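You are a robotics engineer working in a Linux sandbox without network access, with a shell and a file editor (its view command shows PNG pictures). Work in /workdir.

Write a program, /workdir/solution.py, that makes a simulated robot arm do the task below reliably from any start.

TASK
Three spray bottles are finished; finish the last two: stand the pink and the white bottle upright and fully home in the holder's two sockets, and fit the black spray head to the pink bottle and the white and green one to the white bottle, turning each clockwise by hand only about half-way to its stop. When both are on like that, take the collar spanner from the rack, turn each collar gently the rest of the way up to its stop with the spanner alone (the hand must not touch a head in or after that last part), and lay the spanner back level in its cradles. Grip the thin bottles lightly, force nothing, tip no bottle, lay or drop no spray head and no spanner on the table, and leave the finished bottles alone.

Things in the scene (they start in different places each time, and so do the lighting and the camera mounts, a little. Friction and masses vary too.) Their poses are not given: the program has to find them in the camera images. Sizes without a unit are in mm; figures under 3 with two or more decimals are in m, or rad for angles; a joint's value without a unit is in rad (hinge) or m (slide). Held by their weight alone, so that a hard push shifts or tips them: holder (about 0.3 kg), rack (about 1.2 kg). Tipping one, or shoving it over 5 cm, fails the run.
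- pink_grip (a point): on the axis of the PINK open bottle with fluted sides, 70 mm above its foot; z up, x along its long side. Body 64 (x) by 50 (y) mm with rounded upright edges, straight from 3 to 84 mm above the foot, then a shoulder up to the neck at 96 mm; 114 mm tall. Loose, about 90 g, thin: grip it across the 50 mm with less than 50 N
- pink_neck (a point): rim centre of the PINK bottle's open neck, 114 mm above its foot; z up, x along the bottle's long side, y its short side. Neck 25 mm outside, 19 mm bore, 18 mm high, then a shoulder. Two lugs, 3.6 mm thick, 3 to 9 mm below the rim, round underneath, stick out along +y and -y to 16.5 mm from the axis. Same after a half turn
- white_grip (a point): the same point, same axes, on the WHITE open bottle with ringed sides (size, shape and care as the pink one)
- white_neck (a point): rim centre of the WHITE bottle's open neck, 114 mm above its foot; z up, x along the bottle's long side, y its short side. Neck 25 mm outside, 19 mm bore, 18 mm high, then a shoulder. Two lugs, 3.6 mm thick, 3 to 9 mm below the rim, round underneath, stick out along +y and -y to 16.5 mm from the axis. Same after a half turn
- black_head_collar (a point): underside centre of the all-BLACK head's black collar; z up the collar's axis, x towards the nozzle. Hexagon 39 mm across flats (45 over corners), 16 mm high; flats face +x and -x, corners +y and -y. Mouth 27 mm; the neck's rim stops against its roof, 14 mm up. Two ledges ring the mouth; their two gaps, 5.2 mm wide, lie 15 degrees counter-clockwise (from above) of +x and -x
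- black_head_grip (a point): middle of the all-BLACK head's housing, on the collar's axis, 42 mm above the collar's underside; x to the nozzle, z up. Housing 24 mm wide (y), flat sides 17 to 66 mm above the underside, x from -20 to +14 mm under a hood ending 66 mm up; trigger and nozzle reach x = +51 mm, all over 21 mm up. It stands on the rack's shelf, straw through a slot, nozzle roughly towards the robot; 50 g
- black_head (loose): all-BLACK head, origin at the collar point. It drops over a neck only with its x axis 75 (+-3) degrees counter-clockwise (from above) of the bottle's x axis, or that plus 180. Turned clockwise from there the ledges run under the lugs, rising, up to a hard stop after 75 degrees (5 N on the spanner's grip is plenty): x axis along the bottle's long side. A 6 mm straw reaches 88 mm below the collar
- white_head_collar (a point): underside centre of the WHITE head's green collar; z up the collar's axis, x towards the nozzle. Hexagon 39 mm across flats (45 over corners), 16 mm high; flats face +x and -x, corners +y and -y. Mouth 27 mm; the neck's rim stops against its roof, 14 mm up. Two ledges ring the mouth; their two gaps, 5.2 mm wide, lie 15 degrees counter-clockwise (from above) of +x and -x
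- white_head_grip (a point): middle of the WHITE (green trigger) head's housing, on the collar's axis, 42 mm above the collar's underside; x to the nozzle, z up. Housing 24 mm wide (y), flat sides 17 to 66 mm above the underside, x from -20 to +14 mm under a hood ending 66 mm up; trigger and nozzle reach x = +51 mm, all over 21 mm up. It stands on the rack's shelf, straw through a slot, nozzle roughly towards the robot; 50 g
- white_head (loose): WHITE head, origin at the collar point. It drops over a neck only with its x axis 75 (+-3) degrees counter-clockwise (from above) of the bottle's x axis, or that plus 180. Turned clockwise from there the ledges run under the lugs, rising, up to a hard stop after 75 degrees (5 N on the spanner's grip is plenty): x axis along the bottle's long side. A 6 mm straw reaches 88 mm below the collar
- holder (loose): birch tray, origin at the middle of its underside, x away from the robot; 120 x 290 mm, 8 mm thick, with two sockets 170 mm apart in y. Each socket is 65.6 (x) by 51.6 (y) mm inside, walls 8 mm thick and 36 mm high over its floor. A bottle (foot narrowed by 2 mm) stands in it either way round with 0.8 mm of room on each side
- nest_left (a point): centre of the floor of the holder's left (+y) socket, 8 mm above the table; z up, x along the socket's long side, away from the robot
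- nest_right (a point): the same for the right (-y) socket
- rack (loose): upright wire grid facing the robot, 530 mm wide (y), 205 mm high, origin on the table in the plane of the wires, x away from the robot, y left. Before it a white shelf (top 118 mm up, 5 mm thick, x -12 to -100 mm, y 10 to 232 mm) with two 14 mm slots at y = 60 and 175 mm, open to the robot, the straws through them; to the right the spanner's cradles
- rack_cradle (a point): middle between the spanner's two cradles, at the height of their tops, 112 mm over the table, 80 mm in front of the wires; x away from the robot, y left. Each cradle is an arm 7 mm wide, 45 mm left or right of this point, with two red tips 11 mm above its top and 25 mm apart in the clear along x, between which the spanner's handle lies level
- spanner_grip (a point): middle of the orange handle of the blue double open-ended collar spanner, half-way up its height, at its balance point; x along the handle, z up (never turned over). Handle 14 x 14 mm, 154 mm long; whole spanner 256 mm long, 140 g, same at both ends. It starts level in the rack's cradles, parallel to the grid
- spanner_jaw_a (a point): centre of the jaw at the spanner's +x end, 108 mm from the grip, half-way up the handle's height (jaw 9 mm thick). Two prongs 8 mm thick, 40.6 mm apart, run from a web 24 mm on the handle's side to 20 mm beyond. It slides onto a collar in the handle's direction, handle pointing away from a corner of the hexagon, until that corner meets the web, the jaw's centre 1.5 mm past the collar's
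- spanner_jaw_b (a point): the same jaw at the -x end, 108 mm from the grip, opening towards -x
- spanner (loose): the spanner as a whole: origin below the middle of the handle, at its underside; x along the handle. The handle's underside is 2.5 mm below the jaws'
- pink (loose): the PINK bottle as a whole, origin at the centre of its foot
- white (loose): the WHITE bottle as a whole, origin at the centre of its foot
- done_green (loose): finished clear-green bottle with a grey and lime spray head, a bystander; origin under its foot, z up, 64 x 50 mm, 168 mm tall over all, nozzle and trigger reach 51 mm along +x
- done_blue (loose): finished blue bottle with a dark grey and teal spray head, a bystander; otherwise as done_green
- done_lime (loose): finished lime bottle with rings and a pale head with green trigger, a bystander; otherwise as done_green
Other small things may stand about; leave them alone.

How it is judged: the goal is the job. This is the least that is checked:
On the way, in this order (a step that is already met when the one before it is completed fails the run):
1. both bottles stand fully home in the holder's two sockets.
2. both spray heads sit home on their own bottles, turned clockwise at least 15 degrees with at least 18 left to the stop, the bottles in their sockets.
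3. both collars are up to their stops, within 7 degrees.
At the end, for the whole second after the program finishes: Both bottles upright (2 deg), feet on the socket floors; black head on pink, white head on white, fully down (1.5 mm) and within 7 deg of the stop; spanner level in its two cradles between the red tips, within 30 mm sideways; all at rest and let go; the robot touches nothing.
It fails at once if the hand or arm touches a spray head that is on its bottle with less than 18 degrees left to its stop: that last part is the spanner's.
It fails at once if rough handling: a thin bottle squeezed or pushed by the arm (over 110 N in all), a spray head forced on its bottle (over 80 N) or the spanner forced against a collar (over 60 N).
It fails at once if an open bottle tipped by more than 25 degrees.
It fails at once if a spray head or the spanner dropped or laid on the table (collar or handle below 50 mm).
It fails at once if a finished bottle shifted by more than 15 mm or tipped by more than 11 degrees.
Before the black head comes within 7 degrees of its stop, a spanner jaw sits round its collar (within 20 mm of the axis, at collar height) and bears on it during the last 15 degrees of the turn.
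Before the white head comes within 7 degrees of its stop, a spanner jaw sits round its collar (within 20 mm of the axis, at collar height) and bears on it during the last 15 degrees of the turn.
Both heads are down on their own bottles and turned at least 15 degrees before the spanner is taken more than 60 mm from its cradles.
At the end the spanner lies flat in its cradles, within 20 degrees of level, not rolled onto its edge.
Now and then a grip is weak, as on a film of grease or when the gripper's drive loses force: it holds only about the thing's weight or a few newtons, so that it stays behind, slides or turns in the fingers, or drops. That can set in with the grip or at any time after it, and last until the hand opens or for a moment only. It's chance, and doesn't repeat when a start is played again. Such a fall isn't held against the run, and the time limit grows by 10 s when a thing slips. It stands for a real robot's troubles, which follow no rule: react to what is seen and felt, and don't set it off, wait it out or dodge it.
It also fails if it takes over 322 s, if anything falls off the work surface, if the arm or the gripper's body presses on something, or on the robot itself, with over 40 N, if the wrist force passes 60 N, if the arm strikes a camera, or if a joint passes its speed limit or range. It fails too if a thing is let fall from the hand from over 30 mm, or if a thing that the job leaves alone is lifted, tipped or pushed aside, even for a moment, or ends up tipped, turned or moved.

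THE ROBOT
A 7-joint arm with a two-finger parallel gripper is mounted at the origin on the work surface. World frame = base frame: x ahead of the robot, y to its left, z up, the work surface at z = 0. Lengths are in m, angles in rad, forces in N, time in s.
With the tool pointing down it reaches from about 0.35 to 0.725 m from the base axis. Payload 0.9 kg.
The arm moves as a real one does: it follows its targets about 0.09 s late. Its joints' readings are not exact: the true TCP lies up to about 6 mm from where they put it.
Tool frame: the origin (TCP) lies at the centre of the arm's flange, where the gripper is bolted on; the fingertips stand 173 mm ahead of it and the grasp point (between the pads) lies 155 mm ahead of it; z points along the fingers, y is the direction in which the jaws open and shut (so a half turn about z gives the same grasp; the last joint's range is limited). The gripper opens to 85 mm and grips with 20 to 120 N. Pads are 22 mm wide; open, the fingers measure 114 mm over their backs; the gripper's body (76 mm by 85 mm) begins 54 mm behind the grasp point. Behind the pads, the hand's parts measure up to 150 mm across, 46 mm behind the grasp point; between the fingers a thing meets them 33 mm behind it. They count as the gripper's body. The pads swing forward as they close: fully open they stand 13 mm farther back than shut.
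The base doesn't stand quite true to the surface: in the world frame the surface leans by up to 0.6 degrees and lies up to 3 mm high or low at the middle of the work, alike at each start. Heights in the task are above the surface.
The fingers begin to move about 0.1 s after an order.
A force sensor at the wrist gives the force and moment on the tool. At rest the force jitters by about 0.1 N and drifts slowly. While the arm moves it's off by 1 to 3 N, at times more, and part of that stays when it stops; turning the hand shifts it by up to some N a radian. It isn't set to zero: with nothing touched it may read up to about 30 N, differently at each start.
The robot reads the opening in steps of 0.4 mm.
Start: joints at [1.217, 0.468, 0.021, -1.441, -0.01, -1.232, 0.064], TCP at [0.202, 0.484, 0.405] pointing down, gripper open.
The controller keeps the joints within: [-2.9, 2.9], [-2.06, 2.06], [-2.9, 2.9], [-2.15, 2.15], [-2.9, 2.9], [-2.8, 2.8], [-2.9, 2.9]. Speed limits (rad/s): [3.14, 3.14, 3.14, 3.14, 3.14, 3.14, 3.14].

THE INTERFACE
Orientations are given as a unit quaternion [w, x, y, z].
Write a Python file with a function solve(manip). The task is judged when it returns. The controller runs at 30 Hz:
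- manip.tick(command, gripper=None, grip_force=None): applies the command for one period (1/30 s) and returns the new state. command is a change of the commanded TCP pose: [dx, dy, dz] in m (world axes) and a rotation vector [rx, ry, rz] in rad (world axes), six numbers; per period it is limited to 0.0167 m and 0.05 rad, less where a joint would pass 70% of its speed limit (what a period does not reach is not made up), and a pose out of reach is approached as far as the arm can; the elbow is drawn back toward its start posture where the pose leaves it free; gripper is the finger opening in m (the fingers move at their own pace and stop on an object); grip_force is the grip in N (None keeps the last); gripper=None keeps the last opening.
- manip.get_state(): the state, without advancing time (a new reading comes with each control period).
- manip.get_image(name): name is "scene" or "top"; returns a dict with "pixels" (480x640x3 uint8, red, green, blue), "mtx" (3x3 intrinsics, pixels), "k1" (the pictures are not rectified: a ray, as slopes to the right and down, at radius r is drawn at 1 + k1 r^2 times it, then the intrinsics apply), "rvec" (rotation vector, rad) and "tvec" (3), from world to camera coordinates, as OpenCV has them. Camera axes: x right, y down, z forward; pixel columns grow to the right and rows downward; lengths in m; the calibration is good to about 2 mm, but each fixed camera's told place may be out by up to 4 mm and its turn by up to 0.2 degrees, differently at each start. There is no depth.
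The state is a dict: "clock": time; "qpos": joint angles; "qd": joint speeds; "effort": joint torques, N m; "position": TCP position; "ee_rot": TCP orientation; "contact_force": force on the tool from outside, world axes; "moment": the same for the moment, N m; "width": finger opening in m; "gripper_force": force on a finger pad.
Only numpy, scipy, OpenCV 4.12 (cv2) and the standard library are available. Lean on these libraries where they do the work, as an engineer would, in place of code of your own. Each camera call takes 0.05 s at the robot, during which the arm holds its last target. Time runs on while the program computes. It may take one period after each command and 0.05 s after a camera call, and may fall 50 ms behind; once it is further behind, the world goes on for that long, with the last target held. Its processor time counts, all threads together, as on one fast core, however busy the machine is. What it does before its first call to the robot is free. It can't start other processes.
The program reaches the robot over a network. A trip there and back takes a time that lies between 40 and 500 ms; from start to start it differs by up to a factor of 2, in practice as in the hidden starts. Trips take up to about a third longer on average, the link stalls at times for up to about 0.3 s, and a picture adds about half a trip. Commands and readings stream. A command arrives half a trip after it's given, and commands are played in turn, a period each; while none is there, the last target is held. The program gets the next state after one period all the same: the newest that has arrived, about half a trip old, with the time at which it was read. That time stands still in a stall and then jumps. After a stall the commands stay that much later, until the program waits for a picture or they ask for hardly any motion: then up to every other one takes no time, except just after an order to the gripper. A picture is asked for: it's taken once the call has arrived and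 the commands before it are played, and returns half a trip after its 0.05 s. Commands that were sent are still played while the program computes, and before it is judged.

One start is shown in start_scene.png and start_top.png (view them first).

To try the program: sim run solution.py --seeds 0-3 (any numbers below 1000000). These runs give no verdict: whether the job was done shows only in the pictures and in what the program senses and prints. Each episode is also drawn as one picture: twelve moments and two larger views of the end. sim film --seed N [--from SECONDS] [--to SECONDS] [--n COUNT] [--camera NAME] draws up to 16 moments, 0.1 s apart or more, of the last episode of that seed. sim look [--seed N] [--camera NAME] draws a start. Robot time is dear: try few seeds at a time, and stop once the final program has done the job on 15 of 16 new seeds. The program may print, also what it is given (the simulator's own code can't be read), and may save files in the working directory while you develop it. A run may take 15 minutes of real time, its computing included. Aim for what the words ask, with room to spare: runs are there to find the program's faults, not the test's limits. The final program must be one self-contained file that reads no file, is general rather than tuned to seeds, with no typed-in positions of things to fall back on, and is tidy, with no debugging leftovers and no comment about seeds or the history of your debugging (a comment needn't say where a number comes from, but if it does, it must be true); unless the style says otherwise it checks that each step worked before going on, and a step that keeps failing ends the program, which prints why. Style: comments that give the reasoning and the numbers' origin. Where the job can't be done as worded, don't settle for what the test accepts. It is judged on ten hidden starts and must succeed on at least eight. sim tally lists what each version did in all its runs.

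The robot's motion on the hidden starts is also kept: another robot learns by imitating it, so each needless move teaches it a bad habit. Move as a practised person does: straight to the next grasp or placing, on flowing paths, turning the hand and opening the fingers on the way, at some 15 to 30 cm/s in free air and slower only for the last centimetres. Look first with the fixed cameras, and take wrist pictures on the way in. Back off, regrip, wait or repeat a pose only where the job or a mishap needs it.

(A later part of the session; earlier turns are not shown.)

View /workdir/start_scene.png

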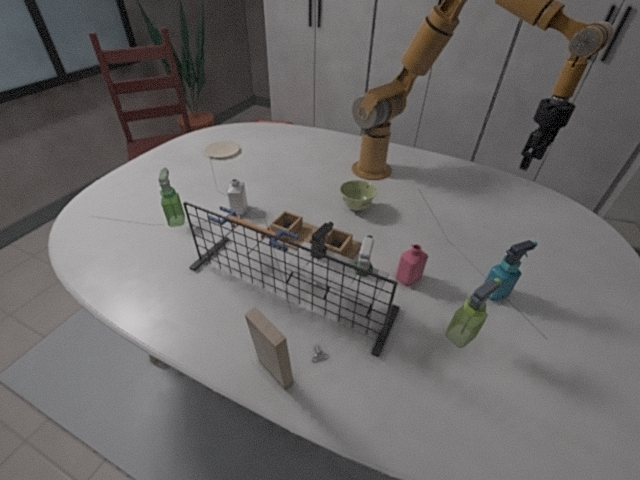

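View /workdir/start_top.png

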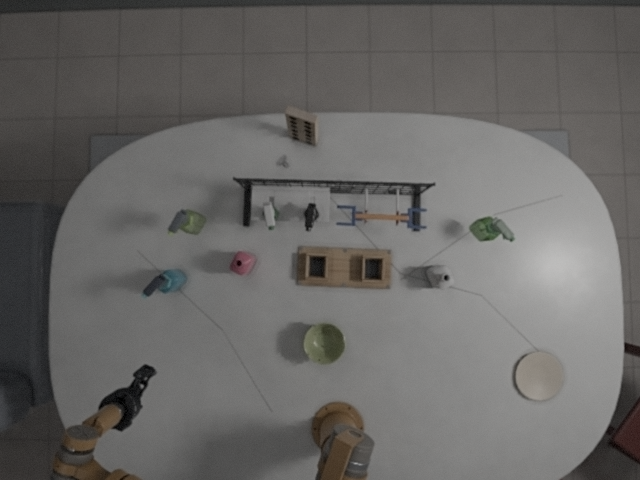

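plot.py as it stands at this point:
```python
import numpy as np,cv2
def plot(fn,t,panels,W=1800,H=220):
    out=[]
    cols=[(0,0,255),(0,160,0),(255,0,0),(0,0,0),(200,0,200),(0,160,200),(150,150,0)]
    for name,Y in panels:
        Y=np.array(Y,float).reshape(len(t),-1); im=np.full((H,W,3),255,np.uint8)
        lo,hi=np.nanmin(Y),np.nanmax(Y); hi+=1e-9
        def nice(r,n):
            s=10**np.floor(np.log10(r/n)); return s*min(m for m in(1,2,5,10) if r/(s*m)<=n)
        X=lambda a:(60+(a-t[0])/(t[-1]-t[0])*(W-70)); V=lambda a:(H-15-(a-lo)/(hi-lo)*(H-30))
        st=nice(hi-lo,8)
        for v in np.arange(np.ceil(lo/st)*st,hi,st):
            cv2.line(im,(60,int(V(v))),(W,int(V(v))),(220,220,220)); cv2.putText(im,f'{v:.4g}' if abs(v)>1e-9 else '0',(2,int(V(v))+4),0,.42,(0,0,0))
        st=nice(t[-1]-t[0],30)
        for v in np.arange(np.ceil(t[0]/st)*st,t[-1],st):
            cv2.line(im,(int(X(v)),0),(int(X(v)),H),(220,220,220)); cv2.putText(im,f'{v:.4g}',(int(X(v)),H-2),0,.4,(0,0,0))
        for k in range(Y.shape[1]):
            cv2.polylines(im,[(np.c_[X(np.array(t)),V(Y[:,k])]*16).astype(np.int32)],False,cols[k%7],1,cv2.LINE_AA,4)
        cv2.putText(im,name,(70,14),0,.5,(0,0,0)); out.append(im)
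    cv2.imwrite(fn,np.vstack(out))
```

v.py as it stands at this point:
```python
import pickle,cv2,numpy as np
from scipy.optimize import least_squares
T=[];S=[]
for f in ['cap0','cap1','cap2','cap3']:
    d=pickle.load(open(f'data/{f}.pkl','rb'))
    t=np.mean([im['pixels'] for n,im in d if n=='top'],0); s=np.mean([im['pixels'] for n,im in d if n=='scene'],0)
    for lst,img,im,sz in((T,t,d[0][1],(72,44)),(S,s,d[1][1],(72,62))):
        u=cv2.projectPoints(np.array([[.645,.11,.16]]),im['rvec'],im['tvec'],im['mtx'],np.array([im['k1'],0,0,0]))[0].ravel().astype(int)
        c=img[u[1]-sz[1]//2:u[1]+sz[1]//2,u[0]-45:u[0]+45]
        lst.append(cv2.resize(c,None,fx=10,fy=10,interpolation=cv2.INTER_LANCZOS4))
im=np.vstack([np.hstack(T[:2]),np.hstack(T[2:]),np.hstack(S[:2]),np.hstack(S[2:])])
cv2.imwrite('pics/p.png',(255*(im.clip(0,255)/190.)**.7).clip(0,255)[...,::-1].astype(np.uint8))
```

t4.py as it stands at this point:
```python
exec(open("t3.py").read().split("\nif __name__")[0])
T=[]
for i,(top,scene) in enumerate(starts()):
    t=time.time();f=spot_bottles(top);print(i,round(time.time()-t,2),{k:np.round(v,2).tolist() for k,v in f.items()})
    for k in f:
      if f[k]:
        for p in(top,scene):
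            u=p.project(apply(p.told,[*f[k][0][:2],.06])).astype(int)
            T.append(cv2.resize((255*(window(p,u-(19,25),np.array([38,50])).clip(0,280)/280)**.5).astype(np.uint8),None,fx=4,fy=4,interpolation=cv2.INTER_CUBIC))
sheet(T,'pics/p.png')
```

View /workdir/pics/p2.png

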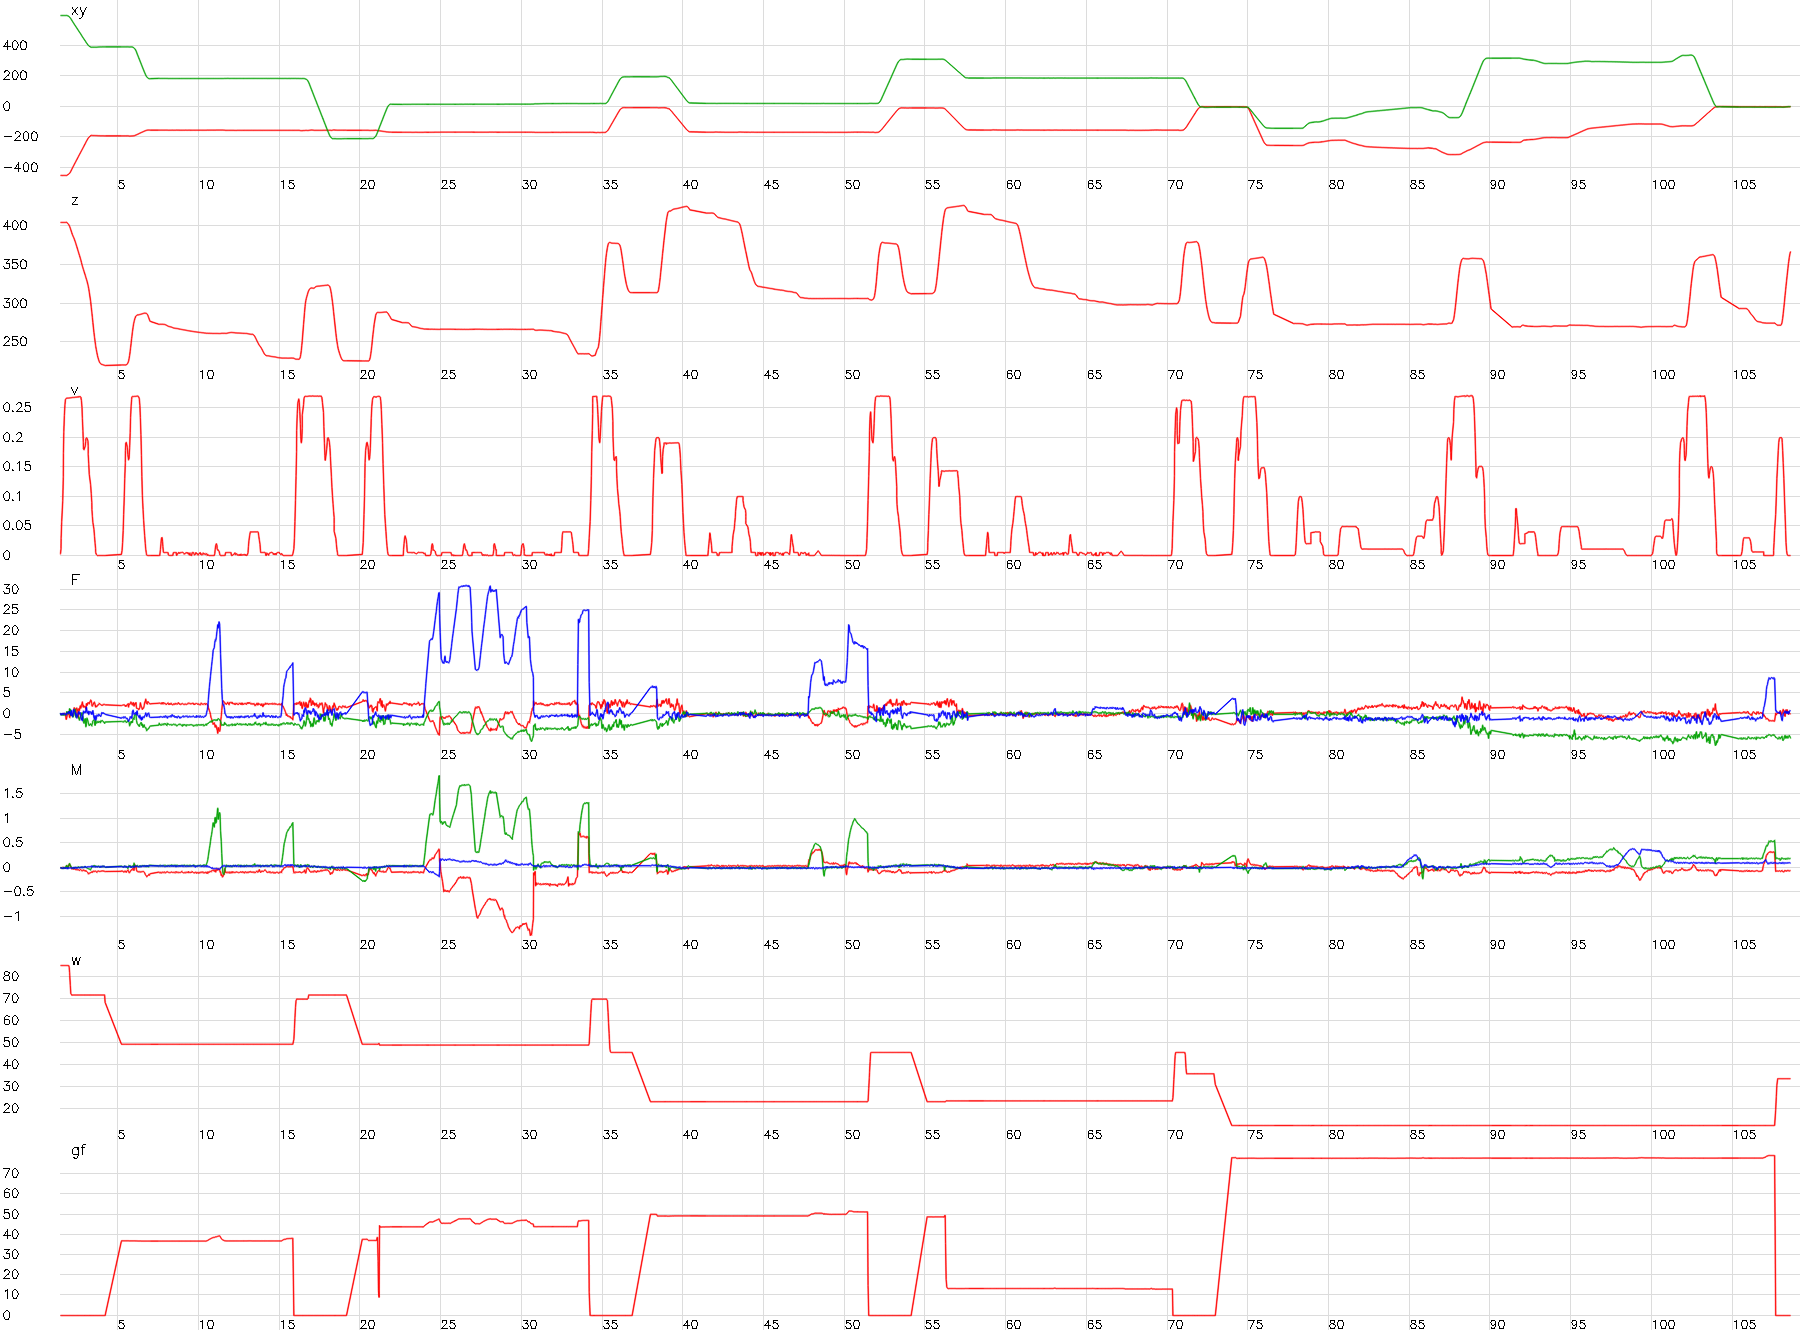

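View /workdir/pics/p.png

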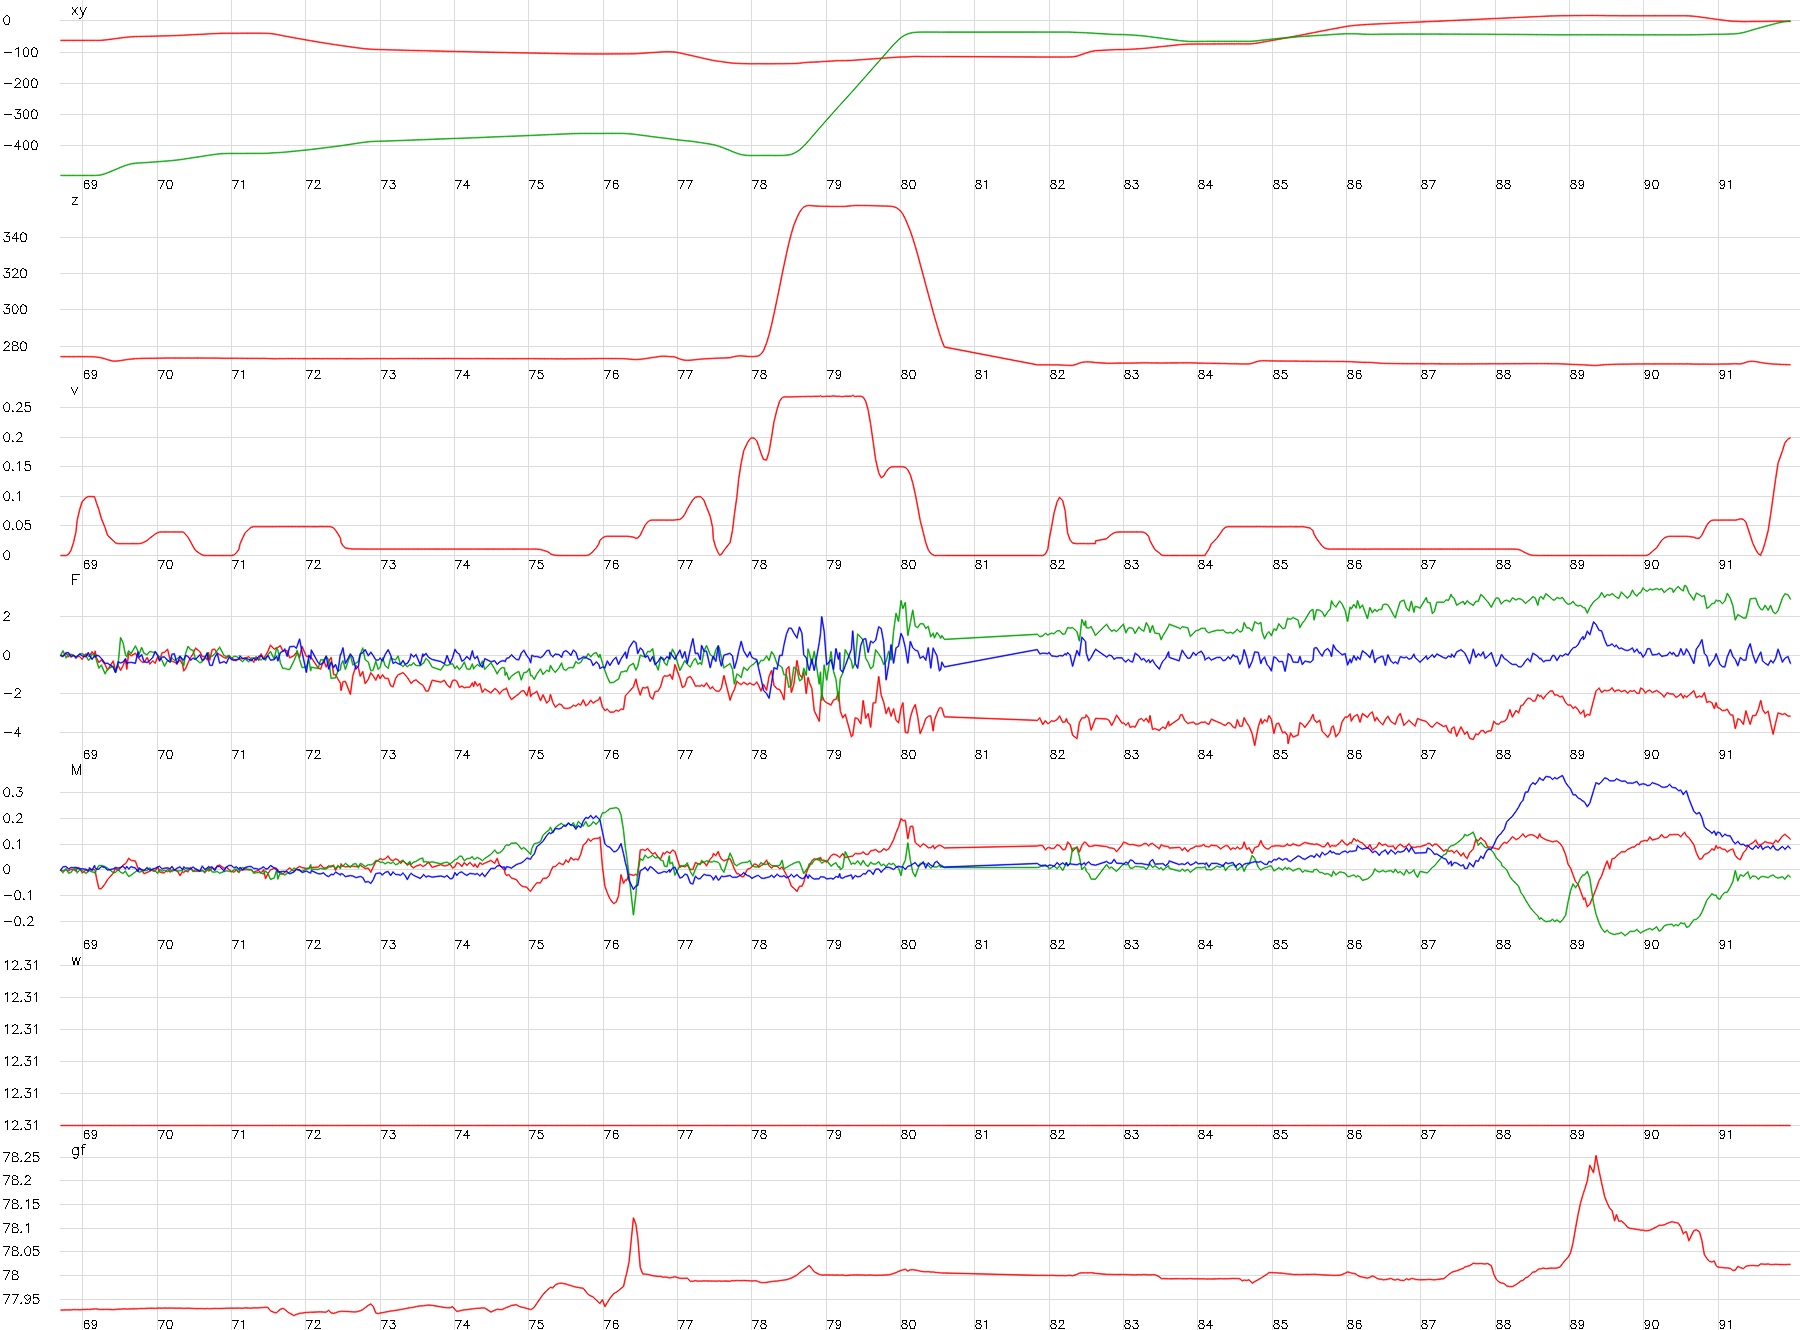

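```bash
cd /workdir; cat src/[a-f]_*.py > probe3.py; cat >> probe3.py <<'E'
import pickle
def solve(manip):
    w=World();a=Arm(manip,w);log=[]
    t0=a.tick
    def tick(c=np.zeros(6)):
        t0(c);log.append((a.command.copy(),a.state))
    a.tick=tick
    L=lambda x,y,z,yaw=0:level((x,y,z),yaw*DEG)
    a.move((L(.48,.3,.2),FAST),(L(.48,.3,.16),.08));a.wait(1.5)
    a.move((L(.48,.3,.22),.2),(L(.48,.085,.215),FAST),(L(.48,.085,.2),.1));a.wait(1.5)
    a.move((L(.48,.085,.19),.005));a.move((L(.48,.085,.16),.04));a.wait(1)
    a.move((L(.62,.1,.28),FAST),(L(.48,-.085,.28,75),FAST),(L(.48,-.085,.26,75),.1));a.wait(1.5)
    a.move((L(.48,-.085,.18,75),.1),(L(.48,-.085,.17,75),.005));a.wait(1)
    pickle.dump(log,open('data/settle.pkl','wb'))
E
sim run probe3.py --seeds 4; cat > v.py <<'E'
exec(open('src/a_head.py').read())
import pickle
from plot import plot
log=pickle.load(open('data/settle.pkl','rb'))
t=[s['clock'] for c,s in log]
C=np.array([(c@GRIP)[:3,3] for c,s in log]);Mm=np.array([(link_frames(s['qpos'])[-1]@GRIP)[:3,3] for c,s in log])
plot('pics/p.png',t,[('err',np.clip((Mm-C)*1e3,-1.5,1.5)),('v',np.linalg.norm(np.diff(C,axis=0,prepend=C[:1]),axis=1).clip(0,.004)*30),('rot',np.clip([turn_of(link_frames(s['qpos'])[-1]@inverse(c))*1e3 for c,s in log],-4,4))],H=400)
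import numpy as np
np.set_printoptions(precision=2,suppress=True,linewidth=200)
L=pickle.load(open('data/r2.pkl','rb'))
for c,g,s in L['states']:
    if 20.8<s['clock']<21.25 or 55.9<s['clock']<56.25:print(s['clock'],s['width'],s['gripper_force'],s['position'])
E
python3 v.py
```

View /workdir/pics/p.png

```text
seed 4: ran (20.94 s)
  peaks (forces smoothed over 0.04 s; joint_speed as a share of its limit): {'wrist_N': 1.88, 'joint_speed': 0.43}
seed 4 drawn, picture: /workdir/pics/film_23_4.png
1 run
20.8167 0.049609 37.177024483680725 [ 0.5  -0.32  0.27]
20.8167 0.049609 37.177024483680725 [ 0.5  -0.32  0.27]
20.825 0.049609 37.178531885147095 [ 0.5  -0.32  0.27]
20.8583 0.049609 37.176114320755005 [ 0.5  -0.32  0.27]
20.95 0.049609 37.16666221618652 [ 0.5  -0.31  0.28]
20.9833 0.049609 37.17617154121399 [ 0.5  -0.3   0.29]
21.0167 0.049609 37.18987047672272 [ 0.5  -0.3   0.29]
21.0417 0.049609 38.711650371551514 [ 0.5  -0.29  0.29]
21.0667 0.049609 38.7127411365509 [ 0.5  -0.28  0.29]
21.1 0.049609 27.03099399805069 [ 0.5  -0.27  0.29]
21.125 0.049982 12.44851291179657 [ 0.5  -0.27  0.29]
21.1583 0.049982 9.038857519626617 [ 0.5  -0.26  0.29]
21.1917 0.049236 44.540178179740906 [ 0.5  -0.25  0.29]
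21.2333 0.049236 43.84623348712921 [ 0.5  -0.24  0.29]
55.9583 0.023499000000000003 48.84816884994507 [0.65 0.2  0.38]
55.9917 0.023499000000000003 48.84853720664978 [0.65 0.2  0.39]
55.9917 0.023499000000000003 48.84853720664978 [0.65 0.2  0.39]
56.0167 0.023499000000000003 48.84873390197754 [0.65 0.2  0.39]
56.05 0.023499000000000003 48.84881615638733 [0.65 0.2  0.4 ]
56.1167 0.023499000000000003 48.83067727088928 [0.64 0.2  0.41]
56.1583 0.023499000000000003 48.81749510765076 [0.64 0.19 0.41]
56.1917 0.023499000000000003 49.55229878425598 [0.64 0.19 0.42]
56.225 0.023499000000000003 49.55235242843628 [0.64 0.19 0.42]
```

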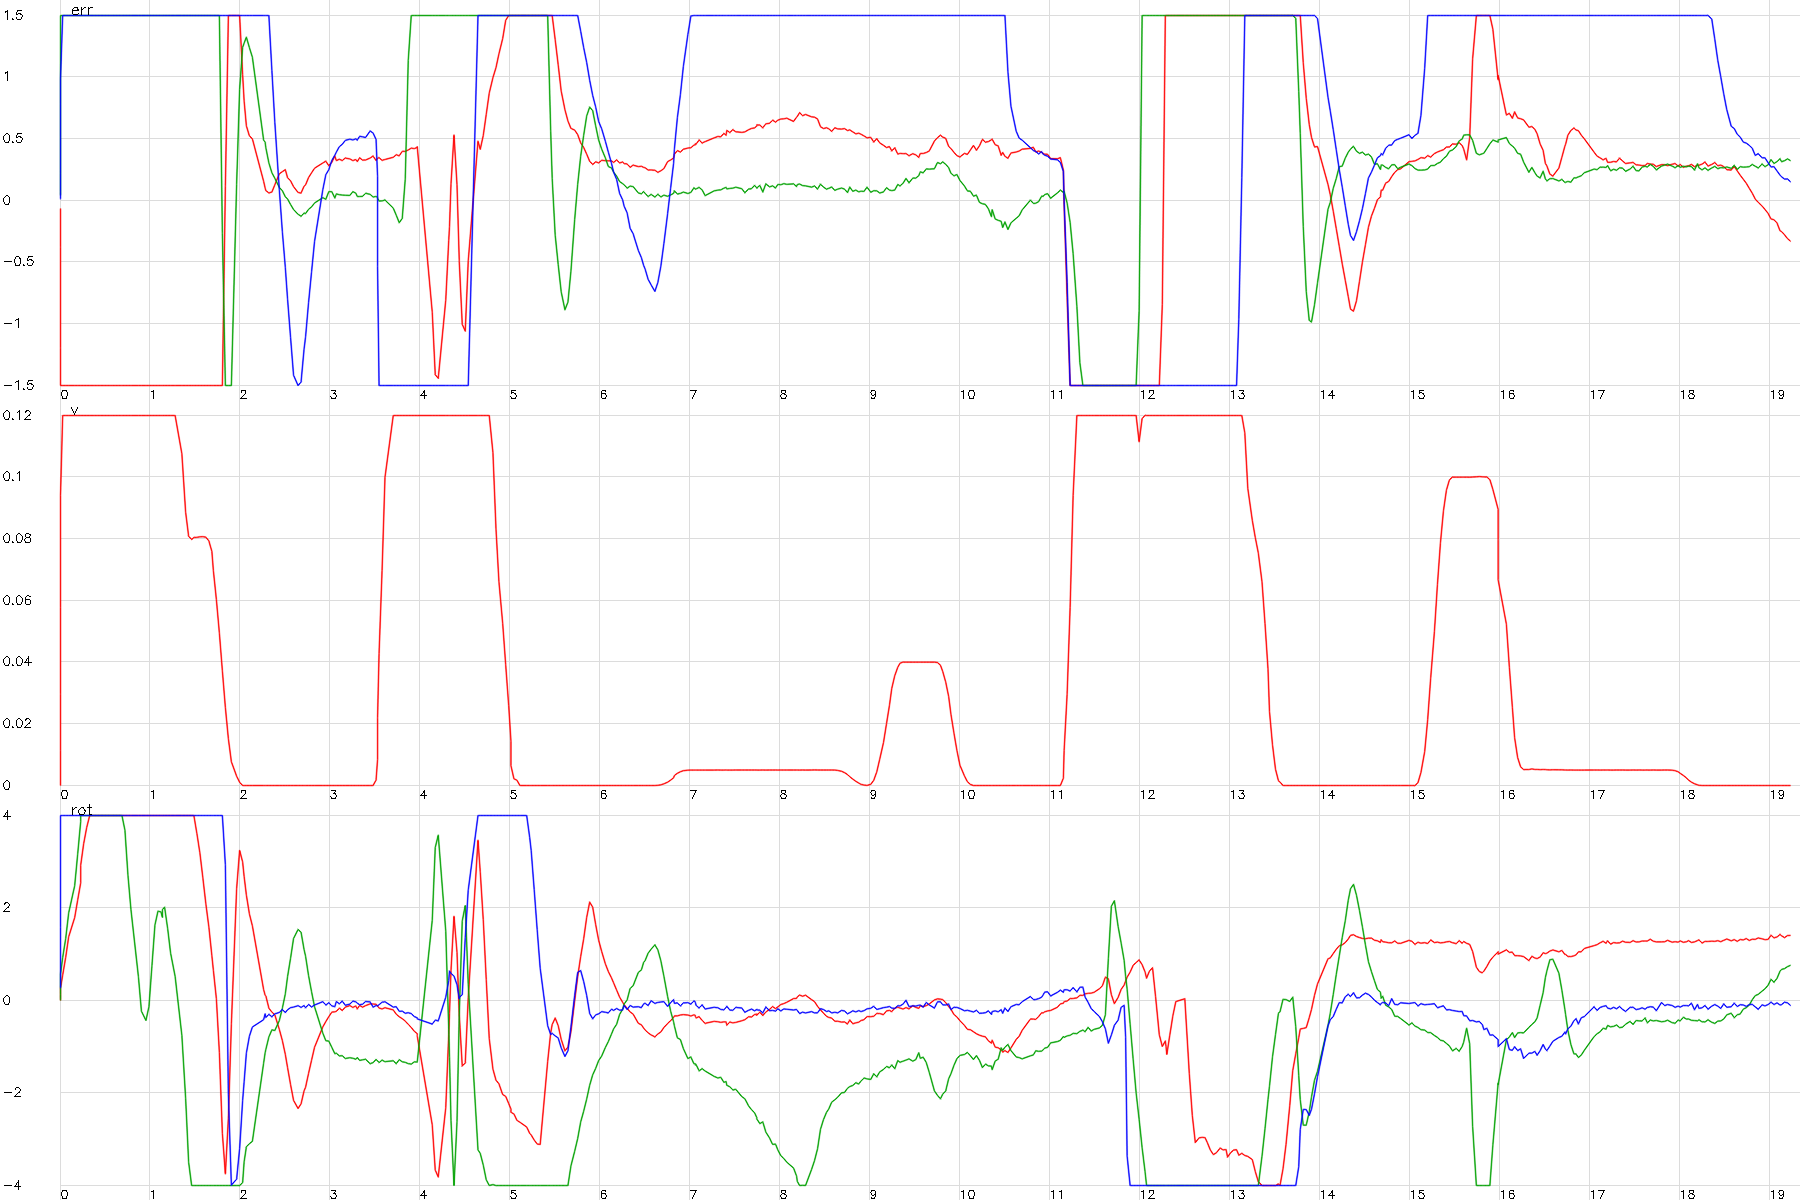

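```bash
cd /workdir; cat > t4.py <<'E'
exec(open("t3.py").read().split("\nif __name__")[0])
FULL=Shape(*bottle_solids()[:2],*[(np.array(p)+[0,0,100],n) for p,n in head_solids()])
for i,(top,scene) in enumerate(starts()):
    o=survey(top);r,g,b=cv2.GaussianBlur(top.pixels,(3,3),0).transpose(2,0,1);out=[]
    for m in ((b>1.7*r)&(g>1.6*r),(g>1.6*b)&(g>1.05*r)):
        for mid,l,w,y,px in blobs(top,m,.06):
            if w>.035 and abs(mid[1])>.3:
                mm,pos,yaw=top_fit(top,FULL,[*mid[:2],0],0,6,np.arange(0,360,15)*DEG)
                d=min(np.linalg.norm((pos-o[k][2])[:2]) for k in('pink','white'))
                out.append('%.3f %.3f %4.0f d%.3f'%(*pos[:2],yaw/DEG,d))
    print(' | '.join(out),'H',o['holder'][2][:2],'%.0f'%(o['holder'][3]/DEG))
for w in (85,72,60,50,46,36,24,14):
    P=hand_shape(w).points;print(w,P[:,1].max()*1e3,P[P[:,1].argmax(),2]*1e3,P[:,2].max()*1e3)
E
python3 t4.py; python3 show.py m 2 41 59 >/dev/null
```

View /workdir/pics/p.png

```text
0.496 0.505  161 d0.197 | 0.642 -0.410  243 d0.213 H [ 0.49  -0.012] -4
0.484 0.507  127 d0.212 | 0.630 -0.427  227 d0.170 H [0.487 0.034] 4
0.497 0.480  144 d0.149 | 0.649 0.418  149 d0.205 | 0.646 -0.422  238 d0.162 H [ 0.481 -0.019] 1
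0.488 0.499  154 d0.218 | 0.657 -0.404  221 d0.173 | 0.649 0.436  109 d0.239 H [ 0.498 -0.013] -5
0.449 0.503  148 d0.224 | 0.638 0.424  103 d0.219 | 0.601 -0.414  199 d0.186 H [0.493 0.021] -2
0.478 0.485  132 d0.155 | 0.614 -0.439  239 d0.164 H [ 0.502 -0.018] -3
0.494 0.483  133 d0.156 H [ 0.503 -0.012] 2
0.461 0.475  154 d0.205 | 0.643 -0.412  248 d0.213 H [0.487 0.027] 3
0.489 0.492  171 d0.211 | 0.609 -0.409  183 d0.171 H [ 0.476 -0.001] -4
0.482 0.521  177 d0.184 | 0.609 -0.410  195 d0.117 H [ 0.495 -0.006] 3
0.454 0.479  127 d0.151 | 0.630 0.443  154 d0.161 H [0.483 0.029] -3
0.475 0.500  175 d0.173 | 0.623 -0.458  227 d0.217 H [0.501 0.022] -2
0.488 0.473  182 d0.188 | 0.652 -0.408  207 d0.216 H [ 0.489 -0.008] -1
0.450 0.508  161 d0.202 | 0.614 -0.419  227 d0.162 H [ 0.495 -0.017] -1
0.454 0.492  143 d0.157 | 0.613 -0.458  214 d0.196 H [0.494 0.021] -4
0.493 0.489  182 d0.175 | 0.608 -0.449  190 d0.127 H [0.487 0.014] -4
0.467 0.481  180 d0.194 | 0.618 -0.452  212 d0.205 H [0.496 0.019] -2
0.491 0.492  188 d0.215 H [ 0.49  -0.012] -1
0.475 0.484  159 d0.153 | 0.626 0.426  167 d0.149 | 0.637 -0.433  229 d0.192 H [ 0.499 -0.001] -4
85 73.86212953077784 108.93229479335878 158.71876969448036
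72 67.82673537790318 64.99700356824573 163.51495932211205
60 67.5538809594155 68.86423445382681 166.79845936321598
50 67.00168596055049 71.87819406222756 168.8535315408173
46 66.70700220110629 73.03634899932146 169.52078108970863
36 65.7994368672427 75.82194125086886 170.83060005619393
24 64.4065585506811 78.96942467295739 171.76527881324338
14 63.004072204293145 81.43697179706942 172.03719045458843
```

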